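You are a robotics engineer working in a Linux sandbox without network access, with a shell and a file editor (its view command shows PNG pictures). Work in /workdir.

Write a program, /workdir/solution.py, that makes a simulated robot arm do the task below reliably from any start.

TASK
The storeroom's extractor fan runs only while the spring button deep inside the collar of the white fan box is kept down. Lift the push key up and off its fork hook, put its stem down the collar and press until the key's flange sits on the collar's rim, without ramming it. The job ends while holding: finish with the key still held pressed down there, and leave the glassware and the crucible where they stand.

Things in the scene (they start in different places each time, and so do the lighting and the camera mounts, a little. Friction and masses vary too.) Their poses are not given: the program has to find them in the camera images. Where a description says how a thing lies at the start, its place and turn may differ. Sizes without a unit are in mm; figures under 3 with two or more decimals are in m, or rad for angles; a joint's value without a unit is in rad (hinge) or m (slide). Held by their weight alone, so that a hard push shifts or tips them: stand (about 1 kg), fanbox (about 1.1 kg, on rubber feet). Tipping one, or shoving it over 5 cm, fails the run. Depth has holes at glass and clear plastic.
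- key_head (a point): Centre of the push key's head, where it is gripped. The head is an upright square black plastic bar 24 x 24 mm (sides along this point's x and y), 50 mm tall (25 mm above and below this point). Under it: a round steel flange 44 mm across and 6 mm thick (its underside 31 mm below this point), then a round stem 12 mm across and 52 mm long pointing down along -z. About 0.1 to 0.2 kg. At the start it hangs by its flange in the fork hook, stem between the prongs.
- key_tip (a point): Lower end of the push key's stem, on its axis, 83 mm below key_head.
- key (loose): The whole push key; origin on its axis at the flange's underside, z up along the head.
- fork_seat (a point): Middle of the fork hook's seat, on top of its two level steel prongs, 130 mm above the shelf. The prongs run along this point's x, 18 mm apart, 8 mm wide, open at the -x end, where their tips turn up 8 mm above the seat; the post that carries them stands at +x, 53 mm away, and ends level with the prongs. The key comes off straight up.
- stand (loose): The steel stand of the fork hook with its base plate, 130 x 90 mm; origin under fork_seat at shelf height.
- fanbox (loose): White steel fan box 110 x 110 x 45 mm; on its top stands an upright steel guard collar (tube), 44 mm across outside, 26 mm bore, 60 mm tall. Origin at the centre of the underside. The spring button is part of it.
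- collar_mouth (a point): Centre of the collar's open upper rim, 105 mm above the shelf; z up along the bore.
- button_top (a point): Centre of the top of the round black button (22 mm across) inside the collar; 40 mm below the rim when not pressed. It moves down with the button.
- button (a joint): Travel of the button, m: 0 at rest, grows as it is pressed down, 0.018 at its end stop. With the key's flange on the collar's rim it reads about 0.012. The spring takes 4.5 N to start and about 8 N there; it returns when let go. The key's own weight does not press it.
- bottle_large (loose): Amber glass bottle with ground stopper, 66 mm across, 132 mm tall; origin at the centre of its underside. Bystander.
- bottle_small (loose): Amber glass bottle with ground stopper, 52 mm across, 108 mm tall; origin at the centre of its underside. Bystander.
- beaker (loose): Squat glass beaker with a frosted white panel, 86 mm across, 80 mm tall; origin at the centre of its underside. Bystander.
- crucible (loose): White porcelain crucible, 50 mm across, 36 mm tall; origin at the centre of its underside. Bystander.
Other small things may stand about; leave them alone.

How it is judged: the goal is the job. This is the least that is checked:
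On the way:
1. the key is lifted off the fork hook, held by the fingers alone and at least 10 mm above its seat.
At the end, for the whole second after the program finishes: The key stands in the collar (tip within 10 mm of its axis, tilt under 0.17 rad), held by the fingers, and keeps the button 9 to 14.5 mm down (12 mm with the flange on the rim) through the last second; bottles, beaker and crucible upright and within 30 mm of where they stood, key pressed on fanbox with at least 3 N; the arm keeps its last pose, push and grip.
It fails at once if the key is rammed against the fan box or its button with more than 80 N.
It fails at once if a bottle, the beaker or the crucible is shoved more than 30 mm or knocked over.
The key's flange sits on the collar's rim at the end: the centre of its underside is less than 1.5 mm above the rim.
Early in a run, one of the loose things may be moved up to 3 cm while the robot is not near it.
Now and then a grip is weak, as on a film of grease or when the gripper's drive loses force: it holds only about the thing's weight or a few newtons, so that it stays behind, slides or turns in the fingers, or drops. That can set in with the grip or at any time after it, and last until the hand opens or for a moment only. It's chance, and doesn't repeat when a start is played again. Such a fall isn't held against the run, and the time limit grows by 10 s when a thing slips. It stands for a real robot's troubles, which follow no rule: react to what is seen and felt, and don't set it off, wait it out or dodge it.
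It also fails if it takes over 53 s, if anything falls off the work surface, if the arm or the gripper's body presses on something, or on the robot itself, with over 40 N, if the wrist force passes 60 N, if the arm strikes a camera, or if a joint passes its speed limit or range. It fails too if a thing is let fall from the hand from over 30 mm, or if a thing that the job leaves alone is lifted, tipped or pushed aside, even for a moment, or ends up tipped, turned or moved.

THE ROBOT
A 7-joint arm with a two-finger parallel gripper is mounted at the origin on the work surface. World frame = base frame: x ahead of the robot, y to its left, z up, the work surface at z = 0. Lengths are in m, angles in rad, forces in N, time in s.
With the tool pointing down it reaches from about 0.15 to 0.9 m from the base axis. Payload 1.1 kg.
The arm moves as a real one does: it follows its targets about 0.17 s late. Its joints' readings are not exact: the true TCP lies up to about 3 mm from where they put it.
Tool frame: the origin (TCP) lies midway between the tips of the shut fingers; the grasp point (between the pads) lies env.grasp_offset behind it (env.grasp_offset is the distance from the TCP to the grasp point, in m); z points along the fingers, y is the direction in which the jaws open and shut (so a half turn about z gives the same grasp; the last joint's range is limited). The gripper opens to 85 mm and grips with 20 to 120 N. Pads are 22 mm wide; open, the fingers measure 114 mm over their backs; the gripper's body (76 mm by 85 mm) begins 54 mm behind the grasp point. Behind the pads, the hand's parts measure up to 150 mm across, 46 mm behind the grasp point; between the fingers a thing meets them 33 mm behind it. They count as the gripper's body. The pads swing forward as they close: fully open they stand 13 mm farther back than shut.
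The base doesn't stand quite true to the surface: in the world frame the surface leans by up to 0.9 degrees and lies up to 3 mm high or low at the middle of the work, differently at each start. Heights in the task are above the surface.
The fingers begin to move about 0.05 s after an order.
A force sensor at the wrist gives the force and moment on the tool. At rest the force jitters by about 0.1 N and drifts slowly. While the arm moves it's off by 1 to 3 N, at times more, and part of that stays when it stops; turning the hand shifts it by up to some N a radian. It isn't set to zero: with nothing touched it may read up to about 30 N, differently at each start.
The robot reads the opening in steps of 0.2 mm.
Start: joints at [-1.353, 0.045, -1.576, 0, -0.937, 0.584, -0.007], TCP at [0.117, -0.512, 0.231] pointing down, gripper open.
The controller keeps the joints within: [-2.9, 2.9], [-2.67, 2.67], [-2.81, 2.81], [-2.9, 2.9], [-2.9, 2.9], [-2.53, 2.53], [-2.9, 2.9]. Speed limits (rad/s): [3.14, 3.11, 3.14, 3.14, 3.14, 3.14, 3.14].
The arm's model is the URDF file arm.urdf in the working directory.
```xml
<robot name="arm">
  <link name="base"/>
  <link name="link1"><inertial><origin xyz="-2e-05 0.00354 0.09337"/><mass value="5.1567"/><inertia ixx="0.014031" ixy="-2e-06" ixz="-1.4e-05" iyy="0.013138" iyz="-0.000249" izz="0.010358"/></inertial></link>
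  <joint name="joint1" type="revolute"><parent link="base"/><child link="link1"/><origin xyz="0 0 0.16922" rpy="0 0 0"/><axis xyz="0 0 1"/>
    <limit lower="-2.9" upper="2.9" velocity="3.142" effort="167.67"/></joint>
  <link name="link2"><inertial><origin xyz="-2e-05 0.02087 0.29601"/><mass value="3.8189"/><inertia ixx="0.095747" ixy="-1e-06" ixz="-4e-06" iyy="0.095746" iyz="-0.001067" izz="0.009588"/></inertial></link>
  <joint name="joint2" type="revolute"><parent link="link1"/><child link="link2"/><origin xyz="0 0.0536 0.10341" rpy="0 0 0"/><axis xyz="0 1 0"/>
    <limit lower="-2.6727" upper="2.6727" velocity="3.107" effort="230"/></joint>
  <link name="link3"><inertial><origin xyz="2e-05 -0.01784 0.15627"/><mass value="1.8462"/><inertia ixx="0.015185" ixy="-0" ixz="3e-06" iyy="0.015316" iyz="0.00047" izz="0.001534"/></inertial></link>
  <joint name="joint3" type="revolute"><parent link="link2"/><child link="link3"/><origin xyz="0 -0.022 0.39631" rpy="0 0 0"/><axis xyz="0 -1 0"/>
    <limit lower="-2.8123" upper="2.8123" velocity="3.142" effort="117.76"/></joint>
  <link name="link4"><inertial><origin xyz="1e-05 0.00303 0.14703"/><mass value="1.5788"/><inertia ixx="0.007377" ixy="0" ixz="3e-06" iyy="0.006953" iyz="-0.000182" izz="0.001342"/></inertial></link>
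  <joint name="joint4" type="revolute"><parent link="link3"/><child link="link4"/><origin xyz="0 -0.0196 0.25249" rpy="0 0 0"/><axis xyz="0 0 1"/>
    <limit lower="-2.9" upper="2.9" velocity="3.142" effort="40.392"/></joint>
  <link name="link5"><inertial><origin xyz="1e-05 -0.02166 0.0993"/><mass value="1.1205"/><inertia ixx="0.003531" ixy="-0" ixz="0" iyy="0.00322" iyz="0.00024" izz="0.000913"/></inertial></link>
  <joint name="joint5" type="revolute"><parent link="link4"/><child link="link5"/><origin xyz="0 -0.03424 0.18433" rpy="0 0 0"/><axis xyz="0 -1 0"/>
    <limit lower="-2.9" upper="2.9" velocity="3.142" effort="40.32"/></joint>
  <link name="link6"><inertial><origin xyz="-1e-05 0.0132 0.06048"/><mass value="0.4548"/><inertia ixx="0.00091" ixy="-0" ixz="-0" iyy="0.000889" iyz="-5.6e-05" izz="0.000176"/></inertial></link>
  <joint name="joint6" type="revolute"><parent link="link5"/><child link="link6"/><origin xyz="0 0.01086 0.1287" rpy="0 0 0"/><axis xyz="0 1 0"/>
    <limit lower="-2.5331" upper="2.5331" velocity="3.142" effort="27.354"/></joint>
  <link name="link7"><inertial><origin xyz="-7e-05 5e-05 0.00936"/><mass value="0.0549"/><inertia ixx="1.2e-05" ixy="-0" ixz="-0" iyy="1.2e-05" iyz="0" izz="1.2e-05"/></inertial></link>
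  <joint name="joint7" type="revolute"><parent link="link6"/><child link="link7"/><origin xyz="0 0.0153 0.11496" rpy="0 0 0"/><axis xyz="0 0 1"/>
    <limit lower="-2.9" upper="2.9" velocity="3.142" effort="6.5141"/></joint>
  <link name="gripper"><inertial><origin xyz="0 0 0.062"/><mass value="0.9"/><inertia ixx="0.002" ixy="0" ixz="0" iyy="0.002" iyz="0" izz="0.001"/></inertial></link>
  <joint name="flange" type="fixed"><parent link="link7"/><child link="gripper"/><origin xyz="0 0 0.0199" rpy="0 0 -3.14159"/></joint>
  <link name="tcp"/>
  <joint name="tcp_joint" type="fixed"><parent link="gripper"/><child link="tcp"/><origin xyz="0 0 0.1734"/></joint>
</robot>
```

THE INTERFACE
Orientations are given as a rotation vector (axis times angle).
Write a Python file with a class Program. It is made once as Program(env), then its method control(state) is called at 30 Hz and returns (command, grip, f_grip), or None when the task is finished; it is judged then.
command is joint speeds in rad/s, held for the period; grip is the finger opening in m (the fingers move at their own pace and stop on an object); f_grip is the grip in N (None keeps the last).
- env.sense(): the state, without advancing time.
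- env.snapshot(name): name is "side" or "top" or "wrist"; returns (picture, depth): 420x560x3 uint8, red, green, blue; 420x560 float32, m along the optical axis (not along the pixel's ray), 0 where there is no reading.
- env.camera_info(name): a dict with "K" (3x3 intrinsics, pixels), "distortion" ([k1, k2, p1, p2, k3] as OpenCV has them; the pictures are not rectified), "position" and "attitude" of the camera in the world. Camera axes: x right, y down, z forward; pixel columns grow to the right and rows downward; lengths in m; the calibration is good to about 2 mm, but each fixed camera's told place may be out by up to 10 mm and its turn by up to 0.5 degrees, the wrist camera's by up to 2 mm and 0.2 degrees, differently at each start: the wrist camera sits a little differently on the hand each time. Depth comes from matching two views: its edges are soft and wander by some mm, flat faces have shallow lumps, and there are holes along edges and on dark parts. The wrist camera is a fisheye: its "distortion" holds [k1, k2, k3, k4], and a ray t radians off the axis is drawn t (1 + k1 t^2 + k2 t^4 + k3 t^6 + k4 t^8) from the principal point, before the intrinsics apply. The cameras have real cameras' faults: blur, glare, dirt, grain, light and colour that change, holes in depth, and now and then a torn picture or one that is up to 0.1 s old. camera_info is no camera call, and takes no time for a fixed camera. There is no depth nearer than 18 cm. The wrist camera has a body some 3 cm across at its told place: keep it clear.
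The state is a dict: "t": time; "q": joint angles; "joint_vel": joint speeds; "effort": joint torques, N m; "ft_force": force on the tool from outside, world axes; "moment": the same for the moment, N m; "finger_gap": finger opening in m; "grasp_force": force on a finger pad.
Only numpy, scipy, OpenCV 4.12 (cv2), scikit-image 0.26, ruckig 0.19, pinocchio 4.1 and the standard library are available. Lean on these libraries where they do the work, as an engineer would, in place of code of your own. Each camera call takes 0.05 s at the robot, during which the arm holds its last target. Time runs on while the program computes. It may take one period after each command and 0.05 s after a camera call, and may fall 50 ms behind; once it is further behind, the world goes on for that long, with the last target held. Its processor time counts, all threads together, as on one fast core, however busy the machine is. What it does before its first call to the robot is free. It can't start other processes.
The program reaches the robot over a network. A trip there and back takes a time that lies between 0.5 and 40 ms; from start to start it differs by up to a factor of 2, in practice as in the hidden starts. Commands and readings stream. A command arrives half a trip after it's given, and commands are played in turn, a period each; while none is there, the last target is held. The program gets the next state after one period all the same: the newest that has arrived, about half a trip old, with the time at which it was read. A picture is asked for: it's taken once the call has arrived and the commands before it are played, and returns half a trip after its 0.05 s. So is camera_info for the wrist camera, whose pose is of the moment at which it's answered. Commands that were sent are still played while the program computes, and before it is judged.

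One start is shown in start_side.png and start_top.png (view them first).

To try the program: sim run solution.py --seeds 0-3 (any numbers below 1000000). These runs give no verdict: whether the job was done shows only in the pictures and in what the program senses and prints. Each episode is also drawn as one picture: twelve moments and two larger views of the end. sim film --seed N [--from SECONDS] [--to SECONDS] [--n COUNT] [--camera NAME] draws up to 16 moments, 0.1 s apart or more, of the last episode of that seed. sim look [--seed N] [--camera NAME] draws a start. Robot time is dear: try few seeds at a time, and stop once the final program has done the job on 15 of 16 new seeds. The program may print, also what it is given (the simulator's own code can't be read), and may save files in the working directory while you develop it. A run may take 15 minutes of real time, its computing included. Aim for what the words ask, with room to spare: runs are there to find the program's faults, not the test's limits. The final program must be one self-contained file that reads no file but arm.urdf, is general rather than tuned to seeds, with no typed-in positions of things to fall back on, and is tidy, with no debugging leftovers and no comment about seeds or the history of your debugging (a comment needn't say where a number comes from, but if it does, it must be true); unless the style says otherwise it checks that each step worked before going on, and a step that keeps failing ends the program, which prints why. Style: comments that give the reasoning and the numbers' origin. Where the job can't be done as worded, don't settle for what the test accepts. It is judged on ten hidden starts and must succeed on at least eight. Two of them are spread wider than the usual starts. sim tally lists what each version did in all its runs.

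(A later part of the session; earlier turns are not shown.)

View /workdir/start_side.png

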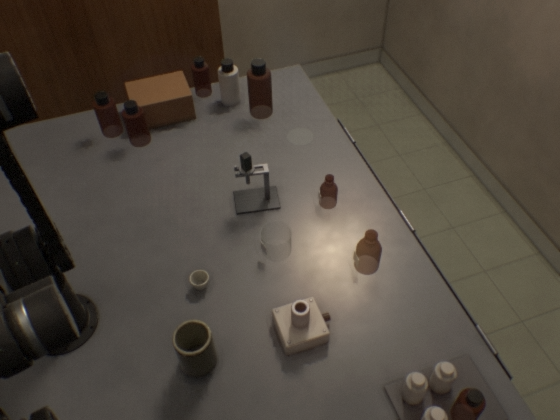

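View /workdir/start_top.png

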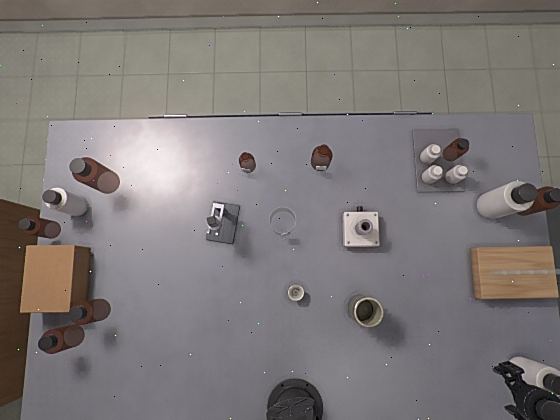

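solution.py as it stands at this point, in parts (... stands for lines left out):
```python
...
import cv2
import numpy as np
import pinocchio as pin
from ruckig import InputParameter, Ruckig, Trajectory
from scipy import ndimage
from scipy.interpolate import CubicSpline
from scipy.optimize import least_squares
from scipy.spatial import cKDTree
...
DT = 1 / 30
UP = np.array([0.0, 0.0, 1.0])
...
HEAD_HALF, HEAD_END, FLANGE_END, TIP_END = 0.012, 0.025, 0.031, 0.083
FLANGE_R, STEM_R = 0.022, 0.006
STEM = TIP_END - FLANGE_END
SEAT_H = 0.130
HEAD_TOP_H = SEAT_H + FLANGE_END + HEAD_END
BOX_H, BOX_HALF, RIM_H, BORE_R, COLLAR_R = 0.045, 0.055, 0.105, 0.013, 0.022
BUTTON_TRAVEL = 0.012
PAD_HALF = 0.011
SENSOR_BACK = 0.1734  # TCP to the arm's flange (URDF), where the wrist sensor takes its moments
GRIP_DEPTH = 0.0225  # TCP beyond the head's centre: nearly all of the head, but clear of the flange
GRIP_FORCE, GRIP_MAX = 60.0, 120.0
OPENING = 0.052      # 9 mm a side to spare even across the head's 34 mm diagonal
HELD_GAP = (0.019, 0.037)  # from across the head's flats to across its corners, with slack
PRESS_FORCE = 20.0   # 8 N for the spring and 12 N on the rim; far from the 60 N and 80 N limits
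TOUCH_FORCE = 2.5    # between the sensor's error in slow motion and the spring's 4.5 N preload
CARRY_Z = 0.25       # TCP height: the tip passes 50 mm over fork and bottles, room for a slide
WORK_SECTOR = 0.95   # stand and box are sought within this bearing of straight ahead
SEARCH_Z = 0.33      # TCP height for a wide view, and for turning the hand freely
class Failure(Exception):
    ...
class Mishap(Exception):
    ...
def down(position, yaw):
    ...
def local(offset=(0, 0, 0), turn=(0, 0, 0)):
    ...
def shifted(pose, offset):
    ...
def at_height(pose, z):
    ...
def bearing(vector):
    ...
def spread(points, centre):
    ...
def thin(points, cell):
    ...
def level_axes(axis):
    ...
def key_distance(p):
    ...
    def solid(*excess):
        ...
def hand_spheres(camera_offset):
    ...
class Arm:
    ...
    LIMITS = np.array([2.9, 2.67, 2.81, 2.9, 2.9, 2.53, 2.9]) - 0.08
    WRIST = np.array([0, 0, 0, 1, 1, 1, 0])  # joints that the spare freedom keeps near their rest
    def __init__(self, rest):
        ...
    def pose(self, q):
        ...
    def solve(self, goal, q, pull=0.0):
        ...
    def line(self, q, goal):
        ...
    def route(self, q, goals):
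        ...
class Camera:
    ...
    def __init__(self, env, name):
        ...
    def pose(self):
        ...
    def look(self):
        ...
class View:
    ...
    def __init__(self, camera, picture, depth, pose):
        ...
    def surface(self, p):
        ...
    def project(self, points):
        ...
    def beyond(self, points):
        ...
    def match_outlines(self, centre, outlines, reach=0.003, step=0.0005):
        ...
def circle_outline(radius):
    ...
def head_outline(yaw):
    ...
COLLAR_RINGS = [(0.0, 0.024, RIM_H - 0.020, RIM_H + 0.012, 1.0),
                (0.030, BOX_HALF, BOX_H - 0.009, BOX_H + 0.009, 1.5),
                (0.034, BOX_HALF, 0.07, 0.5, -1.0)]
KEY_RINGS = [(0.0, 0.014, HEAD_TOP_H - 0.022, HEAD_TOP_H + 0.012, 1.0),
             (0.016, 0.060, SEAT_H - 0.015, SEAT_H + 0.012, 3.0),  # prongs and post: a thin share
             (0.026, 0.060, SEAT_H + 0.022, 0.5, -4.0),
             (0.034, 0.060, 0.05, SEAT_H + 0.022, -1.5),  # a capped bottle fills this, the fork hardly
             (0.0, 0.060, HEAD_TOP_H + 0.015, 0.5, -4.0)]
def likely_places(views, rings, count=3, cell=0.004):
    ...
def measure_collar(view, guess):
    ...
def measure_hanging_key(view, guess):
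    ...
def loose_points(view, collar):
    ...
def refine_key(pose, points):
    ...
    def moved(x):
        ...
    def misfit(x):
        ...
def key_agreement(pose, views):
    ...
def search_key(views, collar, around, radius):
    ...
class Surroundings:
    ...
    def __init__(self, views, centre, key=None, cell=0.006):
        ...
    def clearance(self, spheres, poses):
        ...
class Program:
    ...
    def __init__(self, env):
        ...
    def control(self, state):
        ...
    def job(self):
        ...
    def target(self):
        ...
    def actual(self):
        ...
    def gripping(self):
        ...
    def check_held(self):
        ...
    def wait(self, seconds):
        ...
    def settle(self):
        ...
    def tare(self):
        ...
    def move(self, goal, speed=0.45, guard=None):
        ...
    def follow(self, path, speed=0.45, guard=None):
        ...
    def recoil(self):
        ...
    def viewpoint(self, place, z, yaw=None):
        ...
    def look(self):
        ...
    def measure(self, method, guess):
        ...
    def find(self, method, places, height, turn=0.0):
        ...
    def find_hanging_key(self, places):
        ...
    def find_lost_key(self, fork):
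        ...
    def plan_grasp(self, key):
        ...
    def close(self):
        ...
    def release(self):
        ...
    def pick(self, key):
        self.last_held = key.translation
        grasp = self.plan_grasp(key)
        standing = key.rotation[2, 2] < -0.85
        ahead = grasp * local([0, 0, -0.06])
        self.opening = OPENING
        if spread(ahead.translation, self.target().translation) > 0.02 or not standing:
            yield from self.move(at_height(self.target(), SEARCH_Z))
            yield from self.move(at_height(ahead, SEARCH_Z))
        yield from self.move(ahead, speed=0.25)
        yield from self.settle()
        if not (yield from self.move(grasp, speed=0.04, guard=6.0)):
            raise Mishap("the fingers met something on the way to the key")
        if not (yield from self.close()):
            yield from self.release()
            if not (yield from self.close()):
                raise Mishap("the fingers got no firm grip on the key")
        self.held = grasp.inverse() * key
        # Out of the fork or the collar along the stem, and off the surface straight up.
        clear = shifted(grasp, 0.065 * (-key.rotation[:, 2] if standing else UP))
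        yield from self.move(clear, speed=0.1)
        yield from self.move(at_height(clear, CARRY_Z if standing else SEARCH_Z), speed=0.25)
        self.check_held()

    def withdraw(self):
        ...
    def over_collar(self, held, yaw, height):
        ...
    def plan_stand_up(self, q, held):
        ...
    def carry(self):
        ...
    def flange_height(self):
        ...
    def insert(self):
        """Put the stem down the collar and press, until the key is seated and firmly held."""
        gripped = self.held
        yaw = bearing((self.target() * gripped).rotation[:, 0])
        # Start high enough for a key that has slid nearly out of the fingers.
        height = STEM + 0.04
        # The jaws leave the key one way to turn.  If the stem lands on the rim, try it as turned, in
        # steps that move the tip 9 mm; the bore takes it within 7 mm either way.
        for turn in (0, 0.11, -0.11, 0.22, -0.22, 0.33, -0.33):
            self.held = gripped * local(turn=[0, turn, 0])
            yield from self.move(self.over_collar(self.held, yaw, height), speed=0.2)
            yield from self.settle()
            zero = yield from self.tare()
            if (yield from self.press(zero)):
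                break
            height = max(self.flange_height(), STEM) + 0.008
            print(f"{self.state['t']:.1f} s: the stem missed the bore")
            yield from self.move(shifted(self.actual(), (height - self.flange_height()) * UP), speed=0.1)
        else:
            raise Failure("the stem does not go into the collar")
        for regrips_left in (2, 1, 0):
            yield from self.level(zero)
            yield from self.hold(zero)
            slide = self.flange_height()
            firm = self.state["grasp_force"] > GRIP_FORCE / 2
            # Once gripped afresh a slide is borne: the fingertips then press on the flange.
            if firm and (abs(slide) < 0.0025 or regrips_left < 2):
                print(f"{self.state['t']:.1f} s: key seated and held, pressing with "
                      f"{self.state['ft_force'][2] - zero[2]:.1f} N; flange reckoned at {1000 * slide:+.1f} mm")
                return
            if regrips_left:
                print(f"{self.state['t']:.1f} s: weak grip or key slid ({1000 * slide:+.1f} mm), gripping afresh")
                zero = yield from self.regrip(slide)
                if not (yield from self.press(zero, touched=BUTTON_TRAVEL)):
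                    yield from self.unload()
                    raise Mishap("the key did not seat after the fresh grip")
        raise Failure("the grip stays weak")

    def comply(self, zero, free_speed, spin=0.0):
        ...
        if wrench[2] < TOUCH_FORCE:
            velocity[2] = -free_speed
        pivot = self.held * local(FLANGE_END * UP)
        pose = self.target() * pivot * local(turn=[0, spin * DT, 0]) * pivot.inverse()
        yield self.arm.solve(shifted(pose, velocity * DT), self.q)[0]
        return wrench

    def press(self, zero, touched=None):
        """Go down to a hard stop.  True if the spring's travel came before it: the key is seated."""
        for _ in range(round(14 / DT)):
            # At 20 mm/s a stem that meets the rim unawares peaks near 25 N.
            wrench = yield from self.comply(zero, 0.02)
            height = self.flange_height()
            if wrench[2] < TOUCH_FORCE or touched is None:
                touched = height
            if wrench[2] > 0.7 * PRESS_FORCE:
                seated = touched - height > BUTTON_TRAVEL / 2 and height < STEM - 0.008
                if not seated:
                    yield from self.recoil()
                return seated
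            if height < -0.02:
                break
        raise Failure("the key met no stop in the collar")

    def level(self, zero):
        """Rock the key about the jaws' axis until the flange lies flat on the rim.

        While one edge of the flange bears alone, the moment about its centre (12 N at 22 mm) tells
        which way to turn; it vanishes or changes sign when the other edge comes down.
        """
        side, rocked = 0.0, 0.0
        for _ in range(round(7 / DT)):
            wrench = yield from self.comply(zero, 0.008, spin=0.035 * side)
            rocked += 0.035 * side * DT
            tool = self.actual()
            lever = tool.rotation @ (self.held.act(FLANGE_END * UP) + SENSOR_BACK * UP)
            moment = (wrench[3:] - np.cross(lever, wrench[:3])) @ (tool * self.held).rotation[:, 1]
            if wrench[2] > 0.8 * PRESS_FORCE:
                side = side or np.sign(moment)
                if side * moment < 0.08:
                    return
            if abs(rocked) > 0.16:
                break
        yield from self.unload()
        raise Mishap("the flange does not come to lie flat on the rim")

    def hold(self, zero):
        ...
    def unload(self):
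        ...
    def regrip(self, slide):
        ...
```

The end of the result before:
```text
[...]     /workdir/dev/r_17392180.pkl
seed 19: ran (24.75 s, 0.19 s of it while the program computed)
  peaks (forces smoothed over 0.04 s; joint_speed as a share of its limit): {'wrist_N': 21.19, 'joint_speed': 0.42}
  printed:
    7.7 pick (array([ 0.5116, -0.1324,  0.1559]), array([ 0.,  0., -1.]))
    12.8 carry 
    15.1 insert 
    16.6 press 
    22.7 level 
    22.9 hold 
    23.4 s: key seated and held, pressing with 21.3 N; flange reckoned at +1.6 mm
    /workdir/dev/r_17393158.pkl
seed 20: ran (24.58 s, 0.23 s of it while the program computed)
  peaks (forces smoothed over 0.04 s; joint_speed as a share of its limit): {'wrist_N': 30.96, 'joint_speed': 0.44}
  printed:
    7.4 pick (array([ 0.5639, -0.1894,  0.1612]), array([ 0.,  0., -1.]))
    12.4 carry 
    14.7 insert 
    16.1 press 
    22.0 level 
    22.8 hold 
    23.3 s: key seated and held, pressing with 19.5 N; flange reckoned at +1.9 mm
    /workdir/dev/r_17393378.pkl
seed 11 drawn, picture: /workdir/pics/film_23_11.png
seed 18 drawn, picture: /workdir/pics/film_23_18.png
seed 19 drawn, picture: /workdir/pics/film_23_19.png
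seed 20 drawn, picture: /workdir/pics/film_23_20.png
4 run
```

```bash
cd /workdir; cat > dev/lg.py <<'E'
import sys;sys.path.insert(0,'.')
from solution import *
import pickle
np.set_printoptions(precision=4,suppress=True,linewidth=170)
sh,log,info,collar=pickle.load(open(f'dev/r_{sys.argv[1]}.pkl','rb'));arm=Arm(log[0][1]);a,b,n=map(float,sys.argv[2:5])
f0=log[0][0]['ft_force'];m0=log[0][0]['moment']
for st,q,ph in log[::int(n)]:
  if a<st['t']<b:
    T=arm.pose(st['q']);print('%.2f'%st['t'],ph,arm.pose(q).translation[2].round(4),T.translation,T.rotation[:2,2].round(3),(st['ft_force']-f0).round(1),(st['moment']-m0).round(2),round(st['finger_gap'],4),round(st['grasp_force'],1))
E
python3 dev/lg.py 17393378 8.5 12 4;python3 dev/lg.py 17393378 19 24 3;  python3 dev/lg.py 17390975 8.5 10 3; python3 dev/lg.py 17390975 19 24 3
```

```text
8.54 pick 0.1984 [ 0.5645 -0.1896  0.1996] [ 0.002 -0.   ] [-0.4 -0.4 -0. ] [-0.03 -0.    0.13] 0.052 0.0
8.68 pick 0.194 [ 0.5644 -0.1896  0.1994] [ 0.002 -0.   ] [-0.4 -0.3  0.1] [-0.03 -0.    0.12] 0.052 0.0
8.81 pick 0.1887 [ 0.5646 -0.1898  0.1975] [ 0.003 -0.001] [-0.5 -0.5  0.2] [-0.04  0.01  0.13] 0.052 0.0
8.94 pick 0.1833 [ 0.5643 -0.1897  0.1924] [ 0.002 -0.001] [-0.8  0.   0.3] [-0.03  0.    0.12] 0.052 0.0
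9.07 pick 0.178 [ 0.5642 -0.1896  0.1869] [ 0.001 -0.001] [-0.3  0.1 -0.1] [-0.03  0.    0.13] 0.052 0.0
9.21 pick 0.1727 [ 0.5643 -0.1897  0.1816] [ 0.001 -0.001] [-0.1  0.2  0.1] [-0.02 -0.    0.12] 0.052 0.0
9.34 pick 0.1673 [ 0.5643 -0.1897  0.1763] [ 0.001 -0.001] [-0.4 -0.2  0.2] [-0.04 -0.    0.14] 0.052 0.0
9.47 pick 0.162 [ 0.5643 -0.1897  0.171 ] [ 0.001 -0.001] [-0.2 -0.3  0.3] [-0.03  0.    0.12] 0.052 0.0
9.61 pick 0.1567 [ 0.5643 -0.1897  0.1657] [ 0.001 -0.001] [-0.2 -0.3  0.3] [-0.03 -0.    0.13] 0.052 0.0
9.74 pick 0.1513 [ 0.5643 -0.1897  0.1603] [ 0.001 -0.001] [-0.4 -0.1  0.5] [-0.04  0.01  0.12] 0.052 0.0
9.88 pick 0.146 [ 0.5644 -0.1897  0.155 ] [ 0.001 -0.001] [-0.3 -0.6 -0. ] [-0.03  0.01  0.13] 0.052 0.0
10.01 pick 0.1407 [ 0.5644 -0.1897  0.1496] [ 0.001 -0.001] [-0.2 -0.3 -0. ] [-0.04 -0.    0.12] 0.052 0.0
10.14 pick 0.1387 [ 0.5644 -0.1897  0.1444] [ 0.001 -0.001] [-0.6 -0.3 -0.2] [-0.03  0.    0.13] 0.052 0.0
10.28 pick 0.1387 [ 0.5641 -0.1896  0.1404] [ 0.    -0.001] [-0.1 -0.3 -0. ] [-0.03  0.    0.13] 0.052 0.0
10.41 pick 0.1387 [ 0.5643 -0.1897  0.1396] [ 0.001 -0.001] [-0.3 -0.4  0.1] [-0.03  0.01  0.12] 0.052 0.0
10.54 pick 0.1387 [ 0.5644 -0.1898  0.1396] [ 0.001 -0.001] [-0.2 -0.3 -0.1] [-0.03 -0.    0.13] 0.0484 0.0
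10.68 pick 0.1387 [ 0.5645 -0.1897  0.1396] [ 0.001 -0.001] [-0.4 -0.4 -0. ] [-0.02  0.    0.12] 0.0287 0.0
10.81 pick 0.1387 [ 0.5648 -0.1898  0.1398] [ 0.002 -0.001] [-1.   0.1  6.2] [-0.08  0.14  0.12] 0.0233 59.7
10.94 pick 0.1397 [ 0.5648 -0.1898  0.1398] [ 0.002 -0.001] [-0.9  0.1  6.7] [-0.07  0.15  0.12] 0.0233 59.7
11.07 pick 0.1492 [ 0.5648 -0.1899  0.1398] [ 0.002 -0.001] [-1.   0.1  6.6] [-0.06  0.15  0.11] 0.0233 59.7
11.21 pick 0.1625 [ 0.5642 -0.1897  0.1401] [ 0.    -0.001] [-0.2 -0.2 -1.2] [-0.04 -0.03  0.12] 0.0233 58.7
11.34 pick 0.1758 [ 0.5625 -0.1891  0.1503] [-0.005  0.001] [-0.9 -0.2 -1.3] [-0.02  0.01  0.13] 0.0233 58.7
11.47 pick 0.1892 [ 0.5644 -0.1897  0.1671] [ 0. -0.] [ 0.4 -1.1 -0.6] [-0.03 -0.01  0.13] 0.0233 58.7
11.61 pick 0.2009 [ 0.5646 -0.1898  0.182 ] [ 0.002 -0.001] [-0.  -0.4 -0.9] [-0.03  0.    0.13] 0.0233 58.7
11.74 pick 0.2037 [ 0.5647 -0.1898  0.1951] [ 0.002 -0.001] [-0.1 -0.1 -0.7] [-0.03  0.    0.13] 0.0233 58.7
11.88 pick 0.2047 [ 0.5649 -0.1899  0.2028] [ 0.003 -0.001] [-0.1  0.3 -0.9] [-0.03 -0.    0.12] 0.0233 58.7
19.10 press 0.1401 [0.4203 0.235  0.1448] [0.001 0.001] [-0.2 -0.4 -0.6] [-0.05 -0.02  0.11] 0.0233 58.7
19.20 press 0.1381 [0.4203 0.235  0.1429] [0.001 0.001] [ 0.2 -0.5 -1.3] [-0.05 -0.02  0.1 ] 0.0233 58.7
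19.30 press 0.1361 [0.4203 0.235  0.1409] [0.001 0.001] [ 0.  -0.6 -1.2] [-0.04 -0.03  0.11] 0.0233 58.7
19.40 press 0.1341 [0.4203 0.235  0.1389] [0.001 0.001] [-0.4 -0.7 -0.8] [-0.04 -0.02  0.11] 0.0233 58.7
19.50 press 0.1321 [0.4203 0.235  0.1369] [0.001 0.001] [-0.2 -0.5 -1.2] [-0.03 -0.03  0.1 ] 0.0233 58.7
19.60 press 0.1301 [0.4203 0.235  0.1349] [0.001 0.001] [ 0.3 -0.5 -0.9] [-0.04 -0.03  0.1 ] 0.0233 58.7
19.70 press 0.1281 [0.4203 0.235  0.1329] [0.001 0.001] [ 0.  -0.6 -1.3] [-0.03 -0.03  0.11] 0.0233 58.7
19.80 press 0.1261 [0.4203 0.235  0.1309] [0.001 0.001] [ 0.  -0.5 -1. ] [-0.03 -0.01  0.1 ] 0.0233 58.7
19.90 press 0.1241 [0.4203 0.235  0.1289] [0.001 0.001] [-0.2 -0.6 -1. ] [-0.05 -0.02  0.11] 0.0233 58.7
20.00 press 0.1221 [0.4203 0.235  0.1268] [0.001 0.001] [ 0.  -0.4 -1.3] [-0.04 -0.02  0.1 ] 0.0233 58.7
20.10 press 0.1201 [0.4203 0.235  0.1249] [0.001 0.001] [-0.5 -0.5 -0.9] [-0.04 -0.02  0.1 ] 0.0233 58.7
20.20 press 0.1181 [0.4203 0.235  0.1229] [0.001 0.001] [-0.2 -0.7 -1.3] [-0.04 -0.02  0.1 ] 0.0233 58.7
20.30 press 0.1169 [0.4204 0.235  0.1212] [0.001 0.001] [-1.  -0.6  3.6] [-0.15  0.15  0.1 ] 0.0233 59.1
20.40 press 0.1163 [0.4205 0.2351 0.1196] [0.001 0.001] [-1.3 -0.9  3.9] [-0.17  0.18  0.1 ] 0.0233 59.1
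20.50 press 0.1156 [0.4205 0.2351 0.1183] [0.002 0.001] [-0.7 -1.3  4.2] [-0.23  0.15  0.1 ] 0.0233 59.2
20.60 press 0.115 [0.4205 0.2351 0.1174] [0.002 0.001] [-0.8 -1.5  4.6] [-0.28  0.14  0.09] 0.0233 59.3
20.70 press 0.1143 [0.4205 0.2351 0.1166] [0.002 0.001] [-0.9 -2.   4.8] [-0.31  0.12  0.09] 0.0233 59.4
20.80 press 0.1137 [0.4205 0.2351 0.1159] [0.002 0.001] [-0.4 -1.8  4.7] [-0.32  0.1   0.1 ] 0.0233 59.4
20.90 press 0.113 [0.4205 0.235  0.1152] [0.002 0.001] [-0.9 -1.9  5.2] [-0.35  0.07  0.09] 0.0233 59.5
21.00 press 0.1124 [0.4205 0.2351 0.1146] [0.002 0.001] [-0.6 -2.   5.4] [-0.39  0.07  0.1 ] 0.0233 59.6
21.10 press 0.1118 [0.4205 0.2351 0.114 ] [0.002 0.001] [-0.3 -2.   5.7] [-0.4   0.05  0.1 ] 0.0233 59.6
21.20 press 0.1112 [0.4205 0.2351 0.1134] [0.002 0.001] [-0.7 -2.   5.7] [-0.43  0.07  0.1 ] 0.0233 59.6
21.30 press 0.1106 [0.4205 0.2351 0.1128] [0.002 0.001] [-0.5 -1.8  6. ] [-0.4   0.09  0.1 ] 0.0233 59.6
21.40 press 0.11 [0.4205 0.2351 0.1122] [0.002 0.001] [-0.8 -2.2  6.1] [-0.43  0.08  0.09] 0.0233 59.6
21.50 press 0.1095 [0.4206 0.2351 0.1117] [0.002 0.001] [-0.8 -1.7  6.1] [-0.4   0.11  0.1 ] 0.0233 59.7
21.60 press 0.1089 [0.4206 0.2351 0.1111] [0.002 0.001] [-0.7 -2.   6.3] [-0.44  0.1   0.1 ] 0.0233 59.7
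21.70 press 0.1083 [0.4206 0.2351 0.1105] [0.002 0.001] [-0.8 -2.1  6.4] [-0.46  0.09  0.09] 0.0233 59.7
21.80 press 0.1078 [0.4206 0.2351 0.11  ] [0.002 0.001] [-1.1 -2.1  9.6] [-0.46  0.19  0.1 ] 0.0233 60.1
21.90 press 0.1075 [0.4207 0.2352 0.11  ] [0.002 0.001] [-2.2 -2.1 12.9] [-0.55  0.4   0.08] 0.0233 60.5
22.00 level 0.1073 [0.4207 0.2352 0.11  ] [0.002 0.001] [-2.8 -2.5 15.5] [-0.62  0.54  0.08] 0.0233 60.8
22.10 level 0.1072 [0.4208 0.2352 0.11  ] [0.002 0.001] [-2.9 -2.2 16.7] [-0.63  0.59  0.07] 0.0233 61.0
22.20 level 0.1074 [0.4208 0.2352 0.1099] [0.002 0.001] [-3.9 -2.4 26.8] [-0.75  0.76  0.07] 0.0233 62.3
22.30 level 0.1079 [0.4211 0.2354 0.1098] [0.002 0.001] [-4.3 -2.8 30.6] [-0.91  0.86  0.07] 0.0233 62.9
22.40 level 0.1084 [0.4215 0.2356 0.1099] [0.001 0.   ] [-4.2 -2.1 28.2] [-0.73  0.83  0.08] 0.0233 62.8
22.50 level 0.1087 [0.4218 0.2357 0.1099] [-0.002 -0.001] [-3.7 -1.6 25.4] [-0.56  0.7   0.08] 0.0233 62.5
22.60 level 0.1089 [0.422  0.2357 0.1099] [-0.004 -0.002] [-3.7 -1.1 23.2] [-0.41  0.63  0.08] 0.0233 62.2
22.70 level 0.1091 [0.4223 0.2358 0.1099] [-0.006 -0.004] [-3.7 -0.5 21.3] [-0.26  0.61  0.08] 0.0233 61.8
22.80 hold 0.1091 [0.4224 0.2358 0.1099] [-0.009 -0.005] [-3.3 -0.1 20.2] [-0.03  0.53  0.09] 0.0233 61.6
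22.90 hold 0.1092 [0.4225 0.2359 0.1099] [-0.011 -0.007] [-3.2  0.1 19.8] [0.03 0.48 0.08] 0.0233 61.5
23.00 hold 0.1092 [0.4225 0.2359 0.1099] [-0.012 -0.008] [-2.9  0.1 19.3] [0.06 0.44 0.08] 0.0233 61.4
23.10 hold 0.1092 [0.4225 0.2359 0.11  ] [-0.012 -0.008] [-2.8  0.2 18.7] [0.08 0.39 0.08] 0.0233 61.4
23.20 hold 0.1092 [0.4225 0.2359 0.11  ] [-0.012 -0.008] [-2.7  0.1 18.6] [0.07 0.36 0.09] 0.0233 61.4
8.53 pick 0.1475 [0.4652 0.1185 0.1564] [0.001 0.   ] [ 0.1 -0.2 -0.2] [-0.02  0.01  0.06] 0.052 0.0
8.62 pick 0.1435 [0.4653 0.1185 0.1525] [0.001 0.   ] [-0.1 -0.2  0.4] [-0.02  0.02  0.04] 0.052 0.0
8.72 pick 0.1395 [0.4653 0.1185 0.1484] [0.001 0.   ] [-0.3  0.1  0.2] [-0.03  0.03  0.06] 0.052 0.0
8.82 pick 0.1355 [0.4653 0.1185 0.1444] [0.001 0.   ] [ 0.  -0.4  0.4] [-0.02  0.03  0.05] 0.052 0.0
8.93 pick 0.1325 [0.4652 0.1185 0.1404] [0.001 0.   ] [ 0.1 -0.5  0.7] [-0.02  0.03  0.05] 0.052 0.0
9.03 pick 0.1323 [0.4652 0.1184 0.1365] [0.001 0.   ] [-0.2 -0.7  0.2] [-0.03  0.02  0.05] 0.052 0.0
9.12 pick 0.1323 [0.465  0.1183 0.1339] [ 0. -0.] [-0.2 -0.6  0.2] [-0.03  0.03  0.05] 0.052 0.0
9.22 pick 0.1323 [0.4651 0.1183 0.1331] [ 0.001 -0.   ] [ 0.1 -0.3  0.4] [-0.03  0.02  0.05] 0.052 0.0
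9.32 pick 0.1323 [0.4654 0.1184 0.1331] [0.001 0.   ] [ 0.1 -0.   0.4] [-0.03  0.02  0.05] 0.052 0.0
9.43 pick 0.1323 [0.4654 0.1184 0.1331] [0.002 0.   ] [0.  0.1 0.3] [-0.02  0.02  0.05] 0.0437 0.0
9.53 pick 0.1323 [0.4654 0.1184 0.1331] [0.002 0.   ] [ 0.1 -0.1  0.2] [-0.02  0.02  0.06] 0.0287 0.0
9.62 pick 0.1323 [0.4658 0.1185 0.1332] [0.003 0.   ] [-0.2 -0.3  7.5] [-0.12  0.12  0.05] 0.0233 59.5
9.72 pick 0.1323 [0.4658 0.1185 0.1332] [0.003 0.   ] [-0.2 -0.4  7.8] [-0.15  0.15  0.05] 0.0233 59.5
9.82 pick 0.1347 [0.4658 0.1185 0.1332] [0.003 0.   ] [-0.3 -0.2  7.7] [-0.16  0.15  0.05] 0.0233 59.5
9.93 pick 0.1427 [0.4658 0.1185 0.1332] [0.003 0.   ] [-0.4 -0.3  7.8] [-0.15  0.15  0.05] 0.0233 59.5
19.07 press 0.1121 [ 0.4048 -0.0304  0.1141] [ 0.001 -0.   ] [-1.5 -0.4  5.5] [-0.13  0.36  0.03] 0.0233 59.4
19.18 press 0.1115 [ 0.4048 -0.0304  0.1135] [ 0.001 -0.   ] [-1.3 -0.5  5.9] [-0.15  0.36  0.02] 0.0233 59.4
19.27 press 0.1109 [ 0.4048 -0.0304  0.1129] [ 0.001 -0.   ] [-1.2 -0.5  5.8] [-0.16  0.38  0.03] 0.0233 59.4
19.38 press 0.1104 [ 0.4048 -0.0304  0.1124] [ 0.001 -0.   ] [-1.5 -0.6  6. ] [-0.17  0.39  0.02] 0.0233 59.5
19.48 press 0.1098 [ 0.4048 -0.0304  0.1118] [ 0.001 -0.   ] [-1.6 -0.5  6.1] [-0.17  0.39  0.03] 0.0233 59.5
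19.57 press 0.1092 [ 0.4048 -0.0304  0.1112] [ 0.001 -0.   ] [-1.7 -0.6  6.4] [-0.17  0.41  0.02] 0.0233 59.5
19.68 press 0.1086 [ 0.4048 -0.0304  0.1107] [ 0.001 -0.   ] [-1.5 -0.7  6.7] [-0.18  0.42  0.03] 0.0233 59.5
19.77 press 0.1081 [ 0.4048 -0.0304  0.1101] [ 0.001 -0.   ] [-1.4 -0.9  6.6] [-0.19  0.42  0.02] 0.0233 59.6
19.88 press 0.1075 [ 0.4048 -0.0304  0.1096] [ 0.001 -0.   ] [-1.8 -1.   6.7] [-0.2   0.43  0.02] 0.0233 59.6
19.98 press 0.107 [ 0.4048 -0.0304  0.109 ] [ 0.001 -0.   ] [-1.8 -1.   6.8] [-0.22  0.44  0.02] 0.0233 59.6
20.07 level 0.1067 [ 0.4049 -0.0304  0.1089] [ 0.001 -0.   ] [-3.1 -0.7 13.8] [-0.1   0.64  0.03] 0.0233 60.4
20.18 level 0.1065 [ 0.4052 -0.0303  0.109 ] [ 0.002 -0.   ] [-3.4 -0.3 15.8] [0.02 0.67 0.02] 0.0233 60.8
20.27 level 0.1064 [ 0.4054 -0.0304  0.109 ] [ 0.002 -0.   ] [-3.7  0.2 17.7] [0.06 0.71 0.03] 0.0233 61.0
20.38 hold 0.1067 [ 0.4055 -0.0306  0.1089] [0.002 0.   ] [-4.6  3.2 29.8] [0.67 0.84 0.02] 0.0233 62.3
20.48 hold 0.1074 [ 0.4055 -0.0306  0.1088] [0.002 0.001] [-6.   3.3 33.3] [0.57 1.15 0.02] 0.0233 63.0
20.57 hold 0.108 [ 0.4055 -0.0306  0.1089] [0.002 0.002] [-6.1  3.2 32. ] [0.51 1.15 0.03] 0.0233 62.9
20.68 hold 0.1085 [ 0.4056 -0.0306  0.1089] [0.003 0.002] [-5.8  3.  30.2] [0.48 1.07 0.02] 0.0233 62.8
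20.77 hold 0.109 [ 0.4056 -0.0306  0.1089] [0.003 0.002] [-5.9  3.  29.6] [0.48 1.1  0.03] 0.0233 62.7
20.88 hold 0.1094 [ 0.4055 -0.0306  0.1089] [0.002 0.002] [-5.   3.  27.8] [0.48 0.89 0.02] 0.0233 62.6
20.98 hold 0.1097 [ 0.4055 -0.0306  0.1089] [0.002 0.002] [-4.6  2.9 26.4] [0.47 0.78 0.02] 0.0233 62.4
21.07 hold 0.11 [ 0.4055 -0.0306  0.1089] [0.002 0.002] [-4.1  3.  25.4] [0.48 0.69 0.02] 0.0233 62.3
21.18 hold 0.1103 [ 0.4055 -0.0306  0.1089] [0.002 0.002] [-3.6  2.9 24.4] [0.47 0.6  0.02] 0.0233 62.1
21.27 hold 0.1105 [ 0.4055 -0.0306  0.1089] [0.002 0.002] [-3.2  2.9 23.7] [0.48 0.53 0.03] 0.0233 62.0
21.38 hold 0.1107 [ 0.4055 -0.0306  0.1089] [0.002 0.002] [-2.6  2.7 22.1] [0.46 0.39 0.03] 0.0233 61.8
21.48 hold 0.1108 [ 0.4055 -0.0306  0.1089] [0.002 0.002] [-2.1  2.7 21.2] [0.46 0.31 0.03] 0.0233 61.6
21.57 hold 0.1107 [ 0.4054 -0.0306  0.1089] [0.002 0.002] [-1.2  2.4 17.3] [0.42 0.17 0.03] 0.0233 61.2
21.68 hold 0.1106 [ 0.4055 -0.0306  0.1089] [0.002 0.002] [-1.3  2.5 17.3] [0.42 0.17 0.04] 0.0233 61.2
21.77 hold 0.1106 [ 0.4054 -0.0306  0.1089] [0.002 0.002] [-1.5  2.5 17.2] [0.42 0.16 0.03] 0.0233 61.2
21.88 hold 0.1105 [ 0.4055 -0.0306  0.1089] [0.002 0.002] [-1.3  2.5 17.3] [0.42 0.16 0.03] 0.0233 61.2
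```

```bash
cd /workdir; python3 - <<'E'
s=open('solution.py').read()
s=s.replace("self.held = grasp.inverse() * key","self.held = self.actual().inverse() * key")
s=s.replace("""            if (yield from self.press(zero)):
                break
""","""            travel = yield from self.press(zero)
            if travel:
                break
""")
s=s.replace("""            yield from self.level(zero)
""","""            if travel < BUTTON_TRAVEL - 0.0007:  # a tilted flange stops early, on its edge
                yield from self.level(zero)
""")
s=s.replace("""f"{self.state['ft_force'][2] - zero[2]:.1f} N; flange reckoned at {1000 * slide:+.1f} mm")""","""f"{self.state['ft_force'][2] - zero[2]:.1f} N; spring felt over {1000 * travel:.1f} mm, "
                      f"flange {1000 * slide:+.1f} mm from the rim as seen")""")
s=s.replace("""                if not (yield from self.press(zero, touched=BUTTON_TRAVEL)):
""","""                travel = yield from self.press(zero)
                if not travel:
""")
a=s.index("    def press(");b=s.index("    def level(")
s=s[:a]+'''    def press(self, zero):
        """Go down to a hard stop.  Returns the spring's travel before it; None if it is not the seat."""
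        touched = None
        for _ in range(round(14 / DT)):
            # At 20 mm/s a stem that meets the rim unawares peaks near 25 N.
            wrench = yield from self.comply(zero, 0.02)
            height = self.flange_height()
            if wrench[2] < TOUCH_FORCE:
                touched = None
            elif touched is None:
                touched = height
            if wrench[2] > 0.7 * PRESS_FORCE:
                if touched - height > BUTTON_TRAVEL / 2 and height < STEM - 0.008:
                    return touched - height
                yield from self.recoil()
                return None
            if height < -0.02:
                break
        raise Failure("the key met no stop in the collar")

'''+s[b:]
open('solution.py','w').write(s)
E
cat > dev/mk.sh <<'E'
(cat solution.py dev/harness.py; echo "$1") > dev/run.py
E
sh dev/mk.sh "INJECT=lambda s:s.phase=='carry' and s.state['t']>s.t0+.65"; sim run dev/run.py --seeds 21-24
```

```text
seed 21: ran (23.33 s, 0.88 s of it while the program computed)
  peaks (forces smoothed over 0.04 s; joint_speed as a share of its limit): {'wrist_N': 6.33, 'joint_speed': 0.37}
  printed:
    6.7 pick (array([0.5775, 0.1864, 0.1596]), array([ 0.,  0., -1.]))
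    11.8 carry 
    inject 12.4
    13.7 s: the key slipped out of the fingers
    13.7 withdraw 
    15.7 find_lost_key 
    21.6 pick (array([ 0.3527, -0.1709,  0.0201]), array([-0.33, -0.92,  0.2 ]))
    Giving up: the fallen key lies where the hand has no room to grip it
    /workdir/dev/r_17459571.pkl
seed 22: ran (23.97 s, 0.9 s of it while the program computed)
  peaks (forces smoothed over 0.04 s; joint_speed as a share of its limit): {'wrist_N': 6.09, 'joint_speed': 0.44}
  printed:
    6.8 pick (array([ 0.6113, -0.0942,  0.1573]), array([ 0.,  0., -1.]))
    11.9 carry 
    inject 12.6
    13.9 s: the key slipped out of the fingers
    13.9 withdraw 
    15.9 find_lost_key 
    22.1 pick (array([0.2656, 0.1022, 0.0142]), array([-0.76,  0.62,  0.19]))
    Giving up: the fallen key lies where the hand has no room to grip it
    /workdir/dev/r_17458882.pkl
seed 23: ran (23.45 s, 1.17 s of it while the program computed)
  peaks (forces smoothed over 0.04 s; joint_speed as a share of its limit): {'wrist_N': 9.32, 'joint_speed': 0.31}
  printed:
    6.5 pick (array([0.4865, 0.1352, 0.1611]), array([ 0.,  0., -1.]))
    11.6 carry 
    inject 12.2
    13.5 s: the key slipped out of the fingers
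    13.5 withdraw 
    15.7 find_lost_key 
    21.7 pick (array([ 0.5155, -0.1643,  0.0181]), array([-0.94, -0.29,  0.19]))
    Giving up: the fallen key lies where the hand has no room to grip it
    /workdir/dev/r_17459391.pkl
seed 24: ran (30.17 s, 1.27 s of it while the program computed)
  peaks (forces smoothed over 0.04 s; joint_speed as a share of its limit): {'wrist_N': 9.58, 'joint_speed': 0.44}
  printed:
    8.2 pick (array([ 0.5932, -0.2677,  0.1551]), array([ 0.,  0., -1.]))
    13.3 carry 
    inject 14.0
    15.9 s: the key slipped out of the fingers
    15.9 withdraw 
    18.2 find_lost_key 
    28.4 pick (array([ 0.5001, -0.1689,  0.0129]), array([-0.19,  0.98,  0.11]))
    Giving up: the fallen key lies where the hand has no room to grip it
    /workdir/dev/r_17463250.pkl
seed 21 drawn, picture: /workdir/pics/film_27_21.png
seed 22 drawn, picture: /workdir/pics/film_27_22.png
seed 23 drawn, picture: /workdir/pics/film_27_23.png
seed 24 drawn, picture: /workdir/pics/film_27_24.png
4 run
```

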